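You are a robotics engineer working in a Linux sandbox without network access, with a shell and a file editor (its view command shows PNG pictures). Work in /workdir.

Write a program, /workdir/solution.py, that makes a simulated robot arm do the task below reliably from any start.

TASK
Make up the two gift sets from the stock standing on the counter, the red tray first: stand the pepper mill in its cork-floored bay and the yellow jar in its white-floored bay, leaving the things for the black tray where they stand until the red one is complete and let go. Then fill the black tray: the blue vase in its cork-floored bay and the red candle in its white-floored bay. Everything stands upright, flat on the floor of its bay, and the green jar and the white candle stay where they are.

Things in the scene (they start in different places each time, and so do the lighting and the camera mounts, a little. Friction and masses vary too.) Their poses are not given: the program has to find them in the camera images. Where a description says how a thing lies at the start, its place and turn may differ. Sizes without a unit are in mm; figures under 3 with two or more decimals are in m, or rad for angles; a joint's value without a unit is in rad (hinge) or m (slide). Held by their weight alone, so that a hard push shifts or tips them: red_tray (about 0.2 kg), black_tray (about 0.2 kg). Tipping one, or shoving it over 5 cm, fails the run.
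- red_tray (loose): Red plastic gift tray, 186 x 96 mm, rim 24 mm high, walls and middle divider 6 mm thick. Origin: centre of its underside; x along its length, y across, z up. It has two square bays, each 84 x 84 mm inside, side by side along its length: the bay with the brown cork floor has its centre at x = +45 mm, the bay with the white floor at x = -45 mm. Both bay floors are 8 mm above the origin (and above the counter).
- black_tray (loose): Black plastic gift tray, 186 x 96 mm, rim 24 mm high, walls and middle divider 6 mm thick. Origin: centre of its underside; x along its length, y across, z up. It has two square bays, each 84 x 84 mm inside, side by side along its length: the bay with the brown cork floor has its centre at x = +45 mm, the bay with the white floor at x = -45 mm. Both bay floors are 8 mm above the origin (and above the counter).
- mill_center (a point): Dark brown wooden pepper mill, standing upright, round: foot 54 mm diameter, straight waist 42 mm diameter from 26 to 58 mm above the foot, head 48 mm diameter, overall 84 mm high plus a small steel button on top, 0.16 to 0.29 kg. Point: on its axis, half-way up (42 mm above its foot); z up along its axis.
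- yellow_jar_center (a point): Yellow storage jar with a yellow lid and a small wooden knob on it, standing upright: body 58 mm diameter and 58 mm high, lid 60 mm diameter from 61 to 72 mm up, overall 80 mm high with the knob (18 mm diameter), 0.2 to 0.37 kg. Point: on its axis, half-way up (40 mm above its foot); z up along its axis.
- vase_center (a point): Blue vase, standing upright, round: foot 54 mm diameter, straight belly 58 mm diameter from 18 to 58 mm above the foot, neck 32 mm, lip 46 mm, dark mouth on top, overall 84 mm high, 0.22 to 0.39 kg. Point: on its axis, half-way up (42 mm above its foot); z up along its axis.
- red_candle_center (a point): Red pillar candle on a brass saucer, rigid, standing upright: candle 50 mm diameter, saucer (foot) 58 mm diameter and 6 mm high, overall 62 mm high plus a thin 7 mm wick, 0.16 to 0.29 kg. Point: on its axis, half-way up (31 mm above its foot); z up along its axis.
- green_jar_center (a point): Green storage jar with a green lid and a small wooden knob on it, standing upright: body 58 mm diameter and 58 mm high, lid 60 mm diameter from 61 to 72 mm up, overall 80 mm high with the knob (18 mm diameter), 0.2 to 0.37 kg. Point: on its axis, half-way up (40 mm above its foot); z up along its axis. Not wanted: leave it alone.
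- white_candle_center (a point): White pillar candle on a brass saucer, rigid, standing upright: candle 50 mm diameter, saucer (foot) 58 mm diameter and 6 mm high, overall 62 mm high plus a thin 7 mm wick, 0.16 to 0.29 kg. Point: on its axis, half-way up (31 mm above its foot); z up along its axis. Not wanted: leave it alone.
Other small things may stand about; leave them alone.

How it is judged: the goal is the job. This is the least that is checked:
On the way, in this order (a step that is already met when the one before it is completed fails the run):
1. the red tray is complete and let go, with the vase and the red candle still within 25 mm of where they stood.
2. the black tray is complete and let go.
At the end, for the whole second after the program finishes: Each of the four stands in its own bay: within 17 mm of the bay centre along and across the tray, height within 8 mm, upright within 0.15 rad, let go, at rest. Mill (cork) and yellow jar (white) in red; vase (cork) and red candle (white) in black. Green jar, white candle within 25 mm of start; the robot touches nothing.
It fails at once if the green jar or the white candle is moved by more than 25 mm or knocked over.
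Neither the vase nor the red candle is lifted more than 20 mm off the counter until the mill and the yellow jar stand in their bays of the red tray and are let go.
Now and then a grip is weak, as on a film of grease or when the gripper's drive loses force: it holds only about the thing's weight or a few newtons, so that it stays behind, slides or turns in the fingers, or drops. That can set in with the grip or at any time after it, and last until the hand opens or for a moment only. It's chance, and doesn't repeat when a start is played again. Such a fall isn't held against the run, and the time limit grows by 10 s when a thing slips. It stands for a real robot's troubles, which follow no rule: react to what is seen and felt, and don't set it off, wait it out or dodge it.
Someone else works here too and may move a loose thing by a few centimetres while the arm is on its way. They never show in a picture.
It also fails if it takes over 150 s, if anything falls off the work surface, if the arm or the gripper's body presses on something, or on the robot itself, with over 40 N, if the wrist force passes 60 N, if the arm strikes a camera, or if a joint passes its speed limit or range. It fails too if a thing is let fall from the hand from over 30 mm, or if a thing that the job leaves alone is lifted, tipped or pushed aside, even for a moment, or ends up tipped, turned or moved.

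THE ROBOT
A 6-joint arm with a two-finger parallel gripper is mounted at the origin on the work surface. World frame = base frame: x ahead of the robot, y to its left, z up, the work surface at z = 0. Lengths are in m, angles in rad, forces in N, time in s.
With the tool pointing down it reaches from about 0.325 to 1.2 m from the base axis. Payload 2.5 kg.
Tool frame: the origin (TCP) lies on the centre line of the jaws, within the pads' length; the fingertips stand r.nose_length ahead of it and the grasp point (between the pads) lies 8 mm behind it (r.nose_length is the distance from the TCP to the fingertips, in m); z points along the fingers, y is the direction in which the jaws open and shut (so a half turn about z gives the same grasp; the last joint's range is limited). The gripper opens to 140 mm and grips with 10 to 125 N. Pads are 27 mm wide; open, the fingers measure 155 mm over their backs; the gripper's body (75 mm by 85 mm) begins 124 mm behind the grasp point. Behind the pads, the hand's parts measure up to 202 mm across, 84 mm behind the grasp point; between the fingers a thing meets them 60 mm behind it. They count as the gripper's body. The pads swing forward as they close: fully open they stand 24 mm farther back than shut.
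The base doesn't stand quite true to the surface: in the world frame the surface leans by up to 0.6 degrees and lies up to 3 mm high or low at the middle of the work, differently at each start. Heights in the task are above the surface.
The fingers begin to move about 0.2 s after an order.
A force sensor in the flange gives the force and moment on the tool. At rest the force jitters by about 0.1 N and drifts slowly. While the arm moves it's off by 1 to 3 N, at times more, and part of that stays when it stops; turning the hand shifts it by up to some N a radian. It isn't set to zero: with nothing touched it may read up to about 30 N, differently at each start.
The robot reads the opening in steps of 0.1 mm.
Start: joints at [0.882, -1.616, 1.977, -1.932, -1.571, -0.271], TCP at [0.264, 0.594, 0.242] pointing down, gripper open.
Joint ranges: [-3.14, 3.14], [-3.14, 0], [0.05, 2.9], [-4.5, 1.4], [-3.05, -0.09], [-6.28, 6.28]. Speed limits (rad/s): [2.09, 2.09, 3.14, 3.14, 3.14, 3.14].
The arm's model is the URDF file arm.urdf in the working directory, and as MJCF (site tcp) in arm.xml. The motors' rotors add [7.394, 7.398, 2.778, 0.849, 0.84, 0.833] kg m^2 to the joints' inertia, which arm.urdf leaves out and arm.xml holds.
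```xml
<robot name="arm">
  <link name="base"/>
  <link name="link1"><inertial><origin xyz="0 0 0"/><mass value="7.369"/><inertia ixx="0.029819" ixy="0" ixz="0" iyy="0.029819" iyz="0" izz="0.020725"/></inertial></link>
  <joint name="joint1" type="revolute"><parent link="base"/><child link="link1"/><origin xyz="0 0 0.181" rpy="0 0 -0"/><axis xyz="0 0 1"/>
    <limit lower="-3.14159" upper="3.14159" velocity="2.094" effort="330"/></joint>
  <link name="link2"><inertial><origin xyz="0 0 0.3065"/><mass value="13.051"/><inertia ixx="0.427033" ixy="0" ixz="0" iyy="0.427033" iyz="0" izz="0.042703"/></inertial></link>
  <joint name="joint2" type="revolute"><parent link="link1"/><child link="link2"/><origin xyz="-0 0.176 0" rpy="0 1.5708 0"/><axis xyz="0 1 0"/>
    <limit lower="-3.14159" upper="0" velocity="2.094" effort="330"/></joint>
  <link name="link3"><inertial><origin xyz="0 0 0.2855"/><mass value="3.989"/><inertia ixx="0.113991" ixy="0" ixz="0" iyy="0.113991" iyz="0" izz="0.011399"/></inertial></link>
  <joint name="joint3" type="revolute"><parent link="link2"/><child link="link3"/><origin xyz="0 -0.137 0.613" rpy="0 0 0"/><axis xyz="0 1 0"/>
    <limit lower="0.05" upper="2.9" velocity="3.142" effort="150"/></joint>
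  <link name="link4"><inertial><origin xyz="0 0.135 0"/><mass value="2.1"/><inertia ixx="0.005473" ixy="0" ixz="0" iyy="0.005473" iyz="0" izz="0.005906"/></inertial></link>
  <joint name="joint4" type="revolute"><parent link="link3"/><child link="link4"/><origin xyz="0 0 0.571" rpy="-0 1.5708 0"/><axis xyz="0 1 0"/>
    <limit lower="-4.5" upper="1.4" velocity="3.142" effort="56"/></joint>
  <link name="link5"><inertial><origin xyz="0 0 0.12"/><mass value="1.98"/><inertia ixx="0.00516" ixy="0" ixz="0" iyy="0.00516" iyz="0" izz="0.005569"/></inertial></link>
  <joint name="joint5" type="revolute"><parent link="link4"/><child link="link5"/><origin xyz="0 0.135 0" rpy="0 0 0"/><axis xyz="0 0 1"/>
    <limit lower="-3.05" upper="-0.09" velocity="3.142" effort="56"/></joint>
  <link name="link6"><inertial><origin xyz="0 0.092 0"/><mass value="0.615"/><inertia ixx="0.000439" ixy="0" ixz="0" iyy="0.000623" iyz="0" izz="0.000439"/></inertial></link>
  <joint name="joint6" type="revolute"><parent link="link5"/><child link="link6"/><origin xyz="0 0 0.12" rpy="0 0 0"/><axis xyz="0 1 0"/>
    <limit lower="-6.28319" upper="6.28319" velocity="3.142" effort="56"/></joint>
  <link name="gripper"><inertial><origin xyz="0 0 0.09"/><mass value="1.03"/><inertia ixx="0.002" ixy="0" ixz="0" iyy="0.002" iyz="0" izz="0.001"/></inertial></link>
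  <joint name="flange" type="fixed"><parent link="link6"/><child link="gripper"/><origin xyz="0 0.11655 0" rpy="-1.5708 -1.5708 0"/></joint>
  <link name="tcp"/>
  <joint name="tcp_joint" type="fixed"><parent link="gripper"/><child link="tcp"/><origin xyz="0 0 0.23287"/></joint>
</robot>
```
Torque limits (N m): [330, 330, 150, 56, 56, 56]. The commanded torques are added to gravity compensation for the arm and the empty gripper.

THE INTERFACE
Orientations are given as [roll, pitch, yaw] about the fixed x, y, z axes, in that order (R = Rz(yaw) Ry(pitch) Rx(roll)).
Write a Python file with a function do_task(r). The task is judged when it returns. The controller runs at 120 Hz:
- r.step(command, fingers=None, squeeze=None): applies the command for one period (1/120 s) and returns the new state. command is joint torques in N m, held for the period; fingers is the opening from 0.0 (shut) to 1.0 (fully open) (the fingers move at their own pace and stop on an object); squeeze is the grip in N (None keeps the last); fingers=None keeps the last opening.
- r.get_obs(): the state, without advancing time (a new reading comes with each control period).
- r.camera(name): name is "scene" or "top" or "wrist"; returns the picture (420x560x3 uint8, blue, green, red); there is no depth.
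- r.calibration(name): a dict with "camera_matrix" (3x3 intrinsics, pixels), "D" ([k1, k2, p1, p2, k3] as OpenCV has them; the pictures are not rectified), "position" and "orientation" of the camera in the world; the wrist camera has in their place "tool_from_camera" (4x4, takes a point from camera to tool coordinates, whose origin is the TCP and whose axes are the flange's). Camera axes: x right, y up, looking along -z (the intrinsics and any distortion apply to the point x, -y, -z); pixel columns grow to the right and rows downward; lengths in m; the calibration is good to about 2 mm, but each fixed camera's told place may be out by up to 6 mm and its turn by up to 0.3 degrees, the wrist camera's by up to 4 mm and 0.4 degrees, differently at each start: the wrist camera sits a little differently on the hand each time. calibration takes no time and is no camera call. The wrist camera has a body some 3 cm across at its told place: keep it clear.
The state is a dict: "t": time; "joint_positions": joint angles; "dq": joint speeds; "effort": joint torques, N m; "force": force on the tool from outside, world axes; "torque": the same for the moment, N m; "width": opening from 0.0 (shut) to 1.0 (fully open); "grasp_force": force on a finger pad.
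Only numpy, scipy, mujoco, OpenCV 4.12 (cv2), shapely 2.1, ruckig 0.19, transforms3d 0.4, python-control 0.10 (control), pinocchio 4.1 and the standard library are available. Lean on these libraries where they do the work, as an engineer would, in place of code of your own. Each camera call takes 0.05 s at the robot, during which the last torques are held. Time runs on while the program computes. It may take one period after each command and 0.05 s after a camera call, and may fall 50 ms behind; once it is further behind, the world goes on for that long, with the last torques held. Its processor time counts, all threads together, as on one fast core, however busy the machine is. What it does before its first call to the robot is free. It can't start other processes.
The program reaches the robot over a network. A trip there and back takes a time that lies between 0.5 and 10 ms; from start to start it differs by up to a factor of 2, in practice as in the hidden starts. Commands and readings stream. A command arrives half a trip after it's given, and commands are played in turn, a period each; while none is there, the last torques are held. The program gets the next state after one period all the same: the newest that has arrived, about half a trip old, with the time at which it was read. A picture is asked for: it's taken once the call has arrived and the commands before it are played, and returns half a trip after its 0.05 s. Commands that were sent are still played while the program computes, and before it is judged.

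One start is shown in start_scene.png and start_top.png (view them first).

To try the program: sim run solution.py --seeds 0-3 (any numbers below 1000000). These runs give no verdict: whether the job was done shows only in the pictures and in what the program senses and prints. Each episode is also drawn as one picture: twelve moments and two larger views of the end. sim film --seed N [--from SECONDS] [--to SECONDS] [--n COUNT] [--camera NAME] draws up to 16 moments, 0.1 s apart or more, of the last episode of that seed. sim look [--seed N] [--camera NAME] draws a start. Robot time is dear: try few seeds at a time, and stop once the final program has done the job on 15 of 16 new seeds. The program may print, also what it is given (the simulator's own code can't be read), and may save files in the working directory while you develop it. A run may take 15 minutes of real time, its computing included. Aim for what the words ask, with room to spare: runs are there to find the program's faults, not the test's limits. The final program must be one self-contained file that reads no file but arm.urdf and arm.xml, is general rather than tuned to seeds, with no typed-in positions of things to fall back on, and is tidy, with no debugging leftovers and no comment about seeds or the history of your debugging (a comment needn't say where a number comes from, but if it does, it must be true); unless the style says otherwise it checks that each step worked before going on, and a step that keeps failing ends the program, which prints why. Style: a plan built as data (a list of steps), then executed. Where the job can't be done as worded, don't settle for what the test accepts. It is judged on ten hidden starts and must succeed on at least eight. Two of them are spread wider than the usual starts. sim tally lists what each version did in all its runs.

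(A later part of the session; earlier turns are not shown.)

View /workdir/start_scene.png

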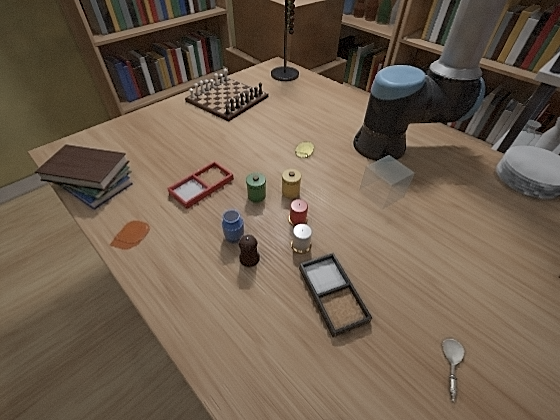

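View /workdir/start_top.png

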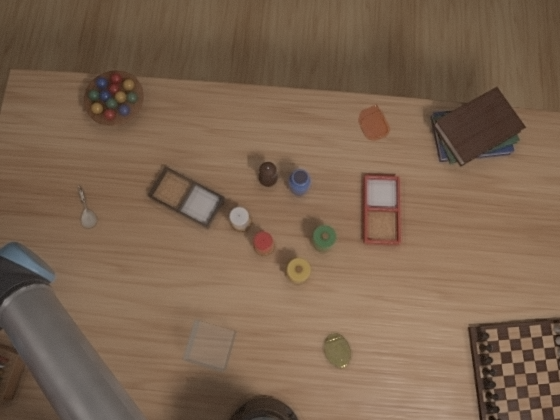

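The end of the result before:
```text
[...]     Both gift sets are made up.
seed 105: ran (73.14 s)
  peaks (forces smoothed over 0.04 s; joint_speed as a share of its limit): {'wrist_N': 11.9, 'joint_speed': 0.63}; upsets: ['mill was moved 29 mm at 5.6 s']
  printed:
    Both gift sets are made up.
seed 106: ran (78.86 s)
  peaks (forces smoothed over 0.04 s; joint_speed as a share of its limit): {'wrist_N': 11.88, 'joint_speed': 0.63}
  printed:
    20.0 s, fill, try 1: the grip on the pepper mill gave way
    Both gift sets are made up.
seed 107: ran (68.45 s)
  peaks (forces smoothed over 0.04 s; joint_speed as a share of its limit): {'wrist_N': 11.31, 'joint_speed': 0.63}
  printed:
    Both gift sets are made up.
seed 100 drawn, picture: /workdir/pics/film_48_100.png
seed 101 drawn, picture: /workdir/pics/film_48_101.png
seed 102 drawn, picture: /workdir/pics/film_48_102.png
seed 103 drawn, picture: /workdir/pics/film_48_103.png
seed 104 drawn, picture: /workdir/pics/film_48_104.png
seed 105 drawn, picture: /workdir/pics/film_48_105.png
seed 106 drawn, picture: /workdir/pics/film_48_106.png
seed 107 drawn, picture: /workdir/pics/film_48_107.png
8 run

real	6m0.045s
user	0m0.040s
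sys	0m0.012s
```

```bash
cd /workdir; sim run solution.py --seeds 108-115 | grep -v drawn; python3 - <<'EOF'
import cv2,glob,numpy as np
for n,r in (('m.png',range(100,108)),('m2.png',range(108,116))):
    im=[cv2.imread(glob.glob(f'pics/film_*_{s}.png')[0])[675:] for s in r]
    cv2.imwrite(n,cv2.resize(np.vstack([np.hstack(im[i:i+2]) for i in range(0,8,2)]),None,fx=.85,fy=.85,interpolation=cv2.INTER_AREA))
EOF
```

View /workdir/m.png

View /workdir/m2.png

```text
seed 108: ran (63.82 s)
  peaks (forces smoothed over 0.04 s; joint_speed as a share of its limit): {'wrist_N': 11.41, 'joint_speed': 0.63}; upsets: ['mill was moved 27 mm at 4.2 s']
  printed:
    Both gift sets are made up.
seed 109: ran (71.52 s)
  peaks (forces smoothed over 0.04 s; joint_speed as a share of its limit): {'wrist_N': 11.11, 'joint_speed': 0.63}
  printed:
    Both gift sets are made up.
seed 110: ran (67.72 s)
  peaks (forces smoothed over 0.04 s; joint_speed as a share of its limit): {'wrist_N': 11.23, 'joint_speed': 0.63}
  printed:
    Both gift sets are made up.
seed 111: ran (65.95 s)
  peaks (forces smoothed over 0.04 s; joint_speed as a share of its limit): {'wrist_N': 11.25, 'joint_speed': 0.63}
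  printed:
    Both gift sets are made up.
seed 112: ran (82.36 s)
  peaks (forces smoothed over 0.04 s; joint_speed as a share of its limit): {'wrist_N': 11.98, 'joint_speed': 0.64}
  printed:
    64.5 s, fill, try 1: the grip on the red candle gave way
    Both gift sets are made up.
seed 113: ran (76.24 s)
  peaks (forces smoothed over 0.04 s; joint_speed as a share of its limit): {'wrist_N': 10.64, 'joint_speed': 0.63}
  printed:
    48.9 s, fill, try 1: the grip on the blue vase gave way
    Both gift sets are made up.
seed 114: ran (92.45 s)
  peaks (forces smoothed over 0.04 s; joint_speed as a share of its limit): {'wrist_N': 9.89, 'joint_speed': 0.63}
  printed:
    24.3 s, fill, try 1: the grip on the pepper mill gave way
    44.8 s, fill, try 1: the grip on the yellow jar gave way
    Both gift sets are made up.
seed 115: ran (74.75 s)
  peaks (forces smoothed over 0.04 s; joint_speed as a share of its limit): {'wrist_N': 11.24, 'joint_speed': 0.63}
  printed:
    Both gift sets are made up.
8 run
```

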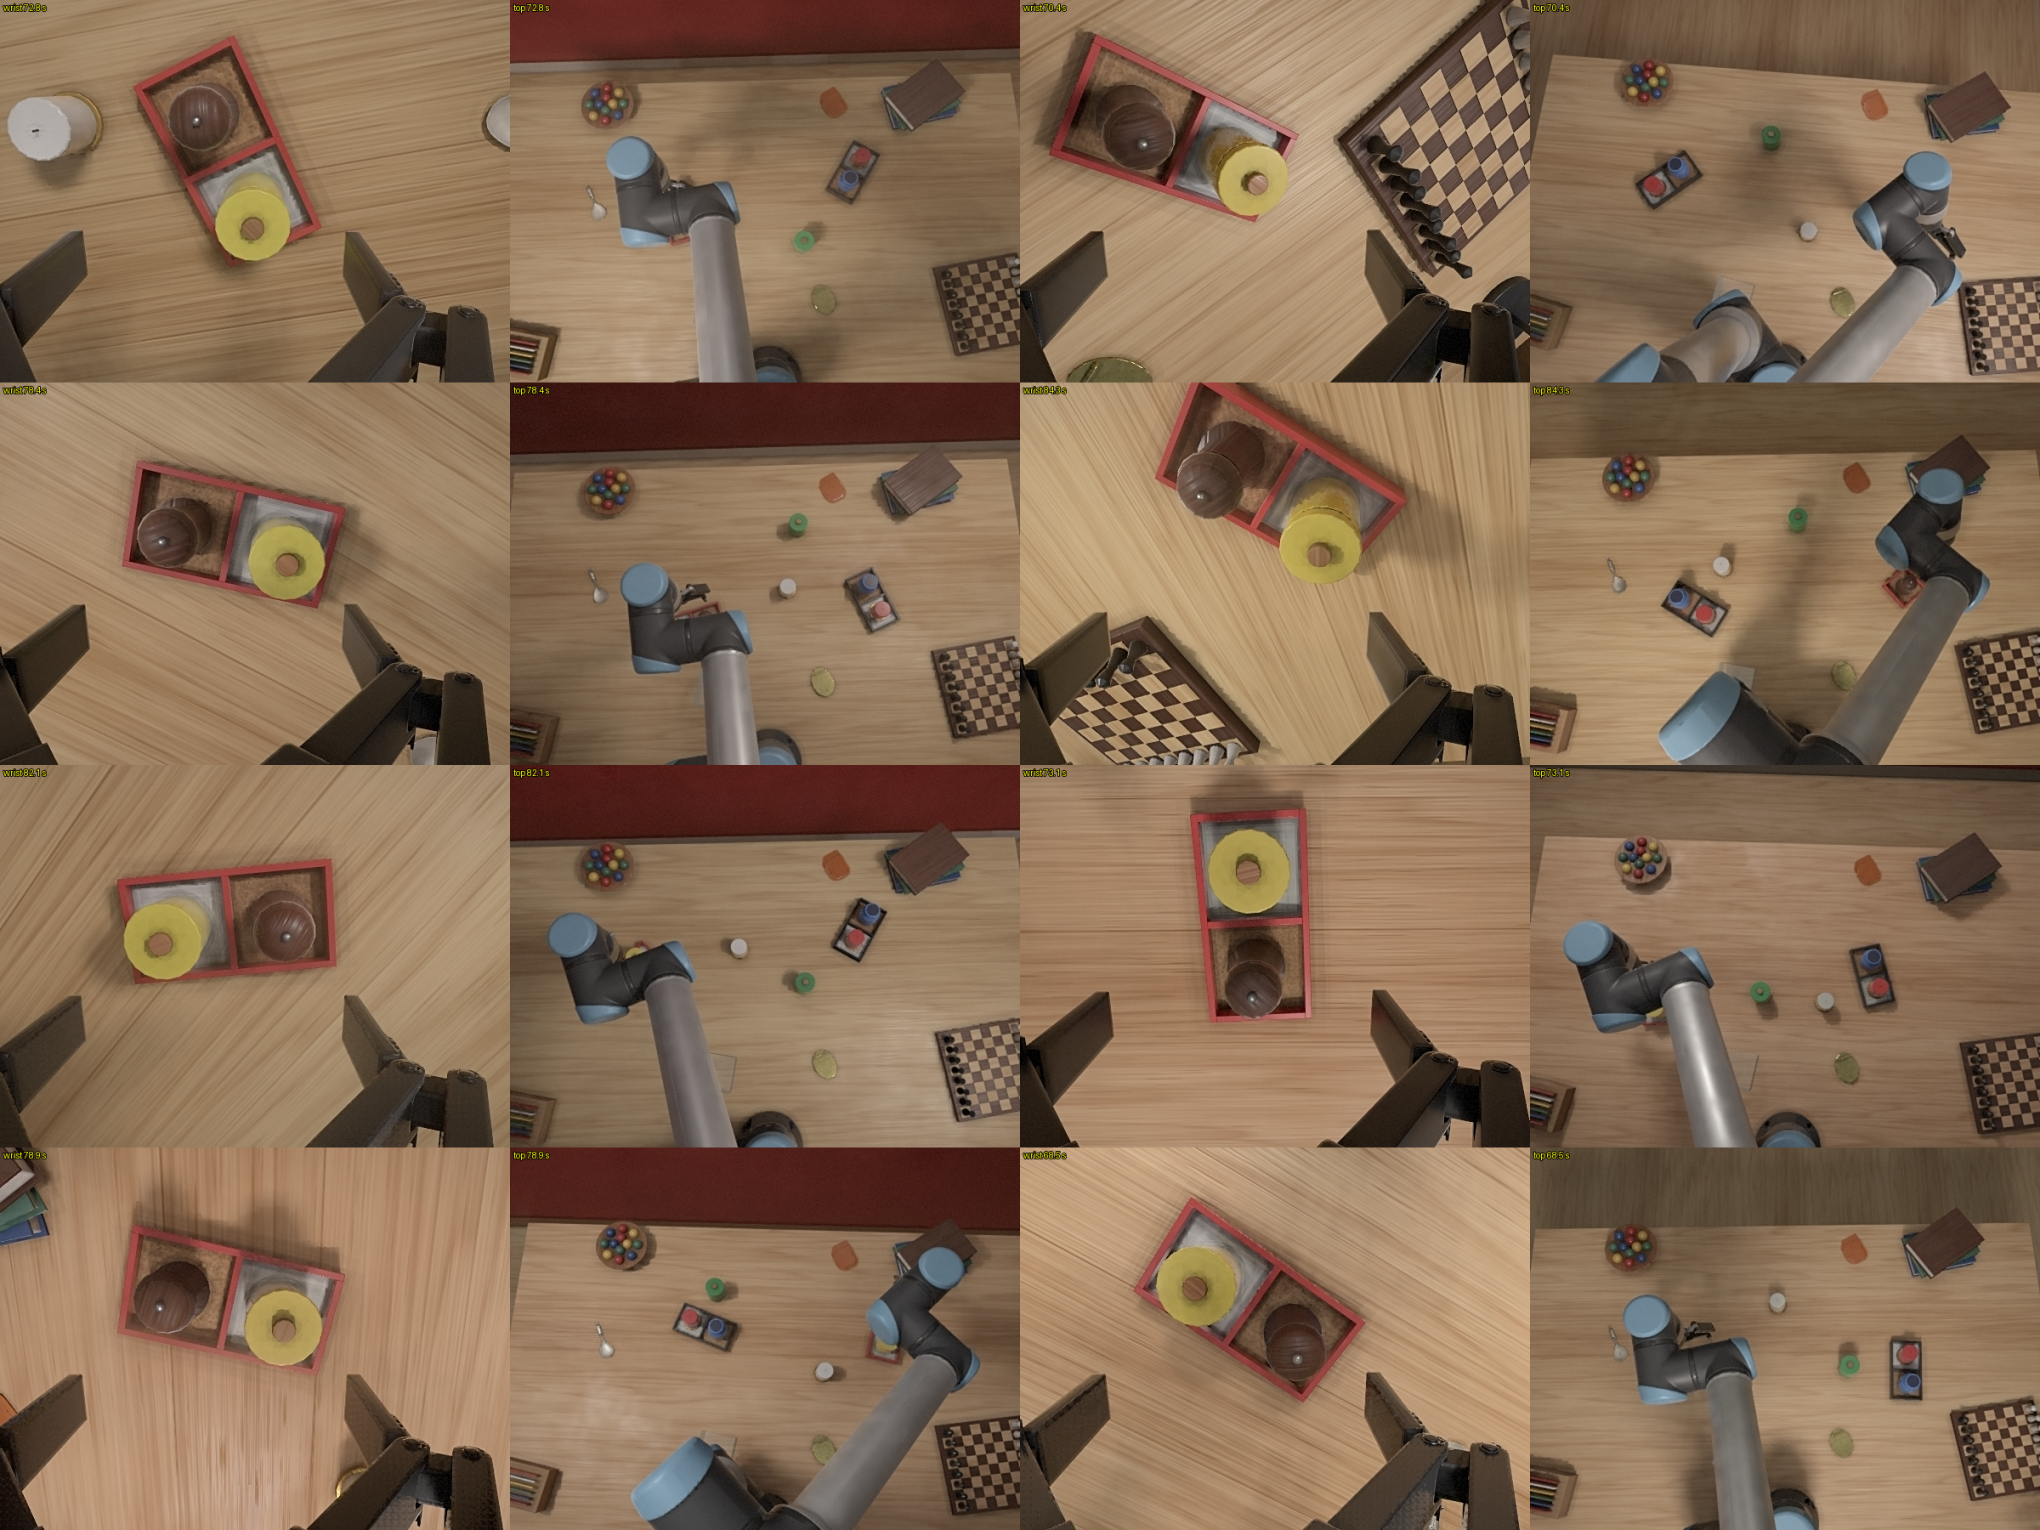

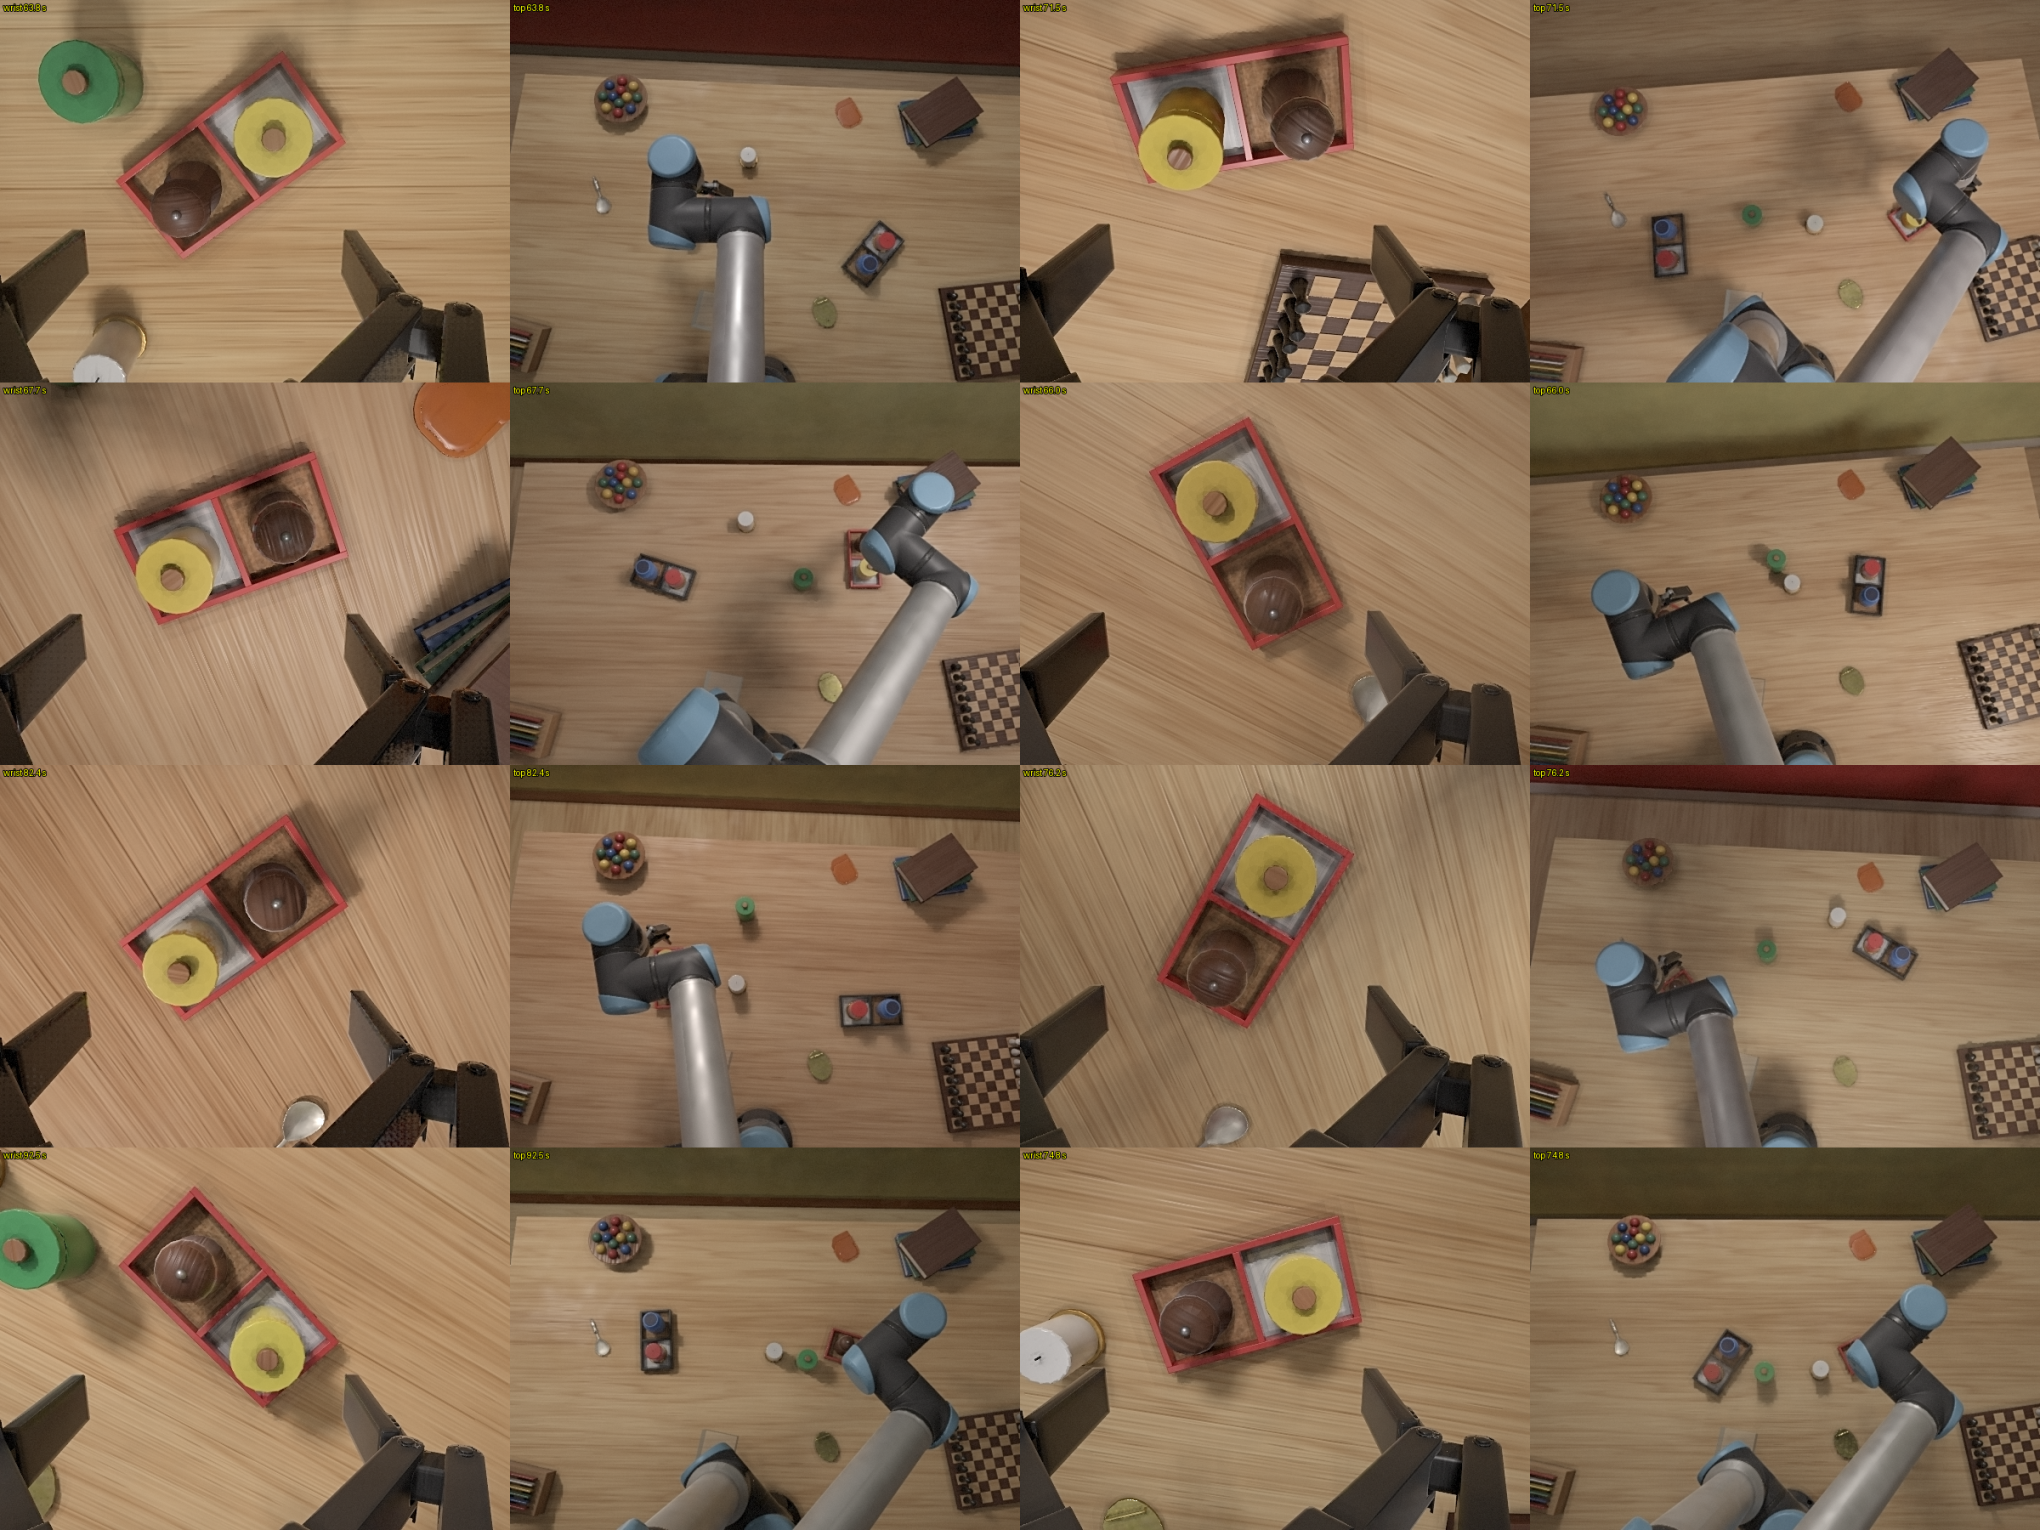

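```bash
cd /workdir; sim tally | cut -c1-220 | tail -20; grep -n -i -E 'debug|seed|pickle|open\(' solution.py; rm -rf data a.txt b.txt m.png m2.png; ls
```

```text
versions 1-4: 7 runs
version 5, dev/probe2.py: 1 runs, on seeds 6; peak wrist force 4 N, highest fall 0 mm, largest shift of a thing to be left alone 1 mm
version 6, dev/probe2.py: 1 runs, on seeds 6; peak wrist force 3 N, highest fall 0 mm, largest shift of a thing to be left alone 1 mm
version 7, dev/probe2.py: 12 runs, on seeds 7-18; peak wrist force 5 N, highest fall 0 mm, largest shift of a thing to be left alone 0 mm
version 8, dev/run.py: 4 runs, on seeds 3-6; peak wrist force 19 N, highest fall 0 mm, largest shift of a thing to be left alone 0 mm
version 9, dev/run.py: 4 runs, on seeds 4-7; peak wrist force 27 N, highest fall 0 mm, largest shift of a thing to be left alone 0 mm
version 10, dev/runA.py: 1 runs, on seeds 8; peak wrist force 17 N, highest fall 2 mm, largest shift of a thing to be left alone 0 mm
version 11, dev/runB.py: 1 runs, on seeds 9; peak wrist force 23 N, highest fall 3 mm, largest shift of a thing to be left alone 0 mm
version 12, dev/runB.py: 1 runs, on seeds 9; peak wrist force 19 N, highest fall 0 mm, largest shift of a thing to be left alone 0 mm
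version 13, dev/runA.py: 1 runs, on seeds 8; peak wrist force 18 N, highest fall 2 mm, largest shift of a thing to be left alone 0 mm
version 14, dev/run.py: 6 runs, on seeds 20-25; peak wrist force 16 N, highest fall 0 mm, largest shift of a thing to be left alone 0 mm
version 15, dev/runB.py: 1 runs, on seeds 10; peak wrist force 16 N, highest fall 1 mm, largest shift of a thing to be left alone 0 mm
version 16, solution.py as it stands: 16 runs, on seeds 100-115; peak wrist force 15 N, highest fall 0 mm, largest shift of a thing to be left alone 0 mm
arm.urdf
arm.xml
dev
pics
solution.py
start_scene.png
start_top.png
```

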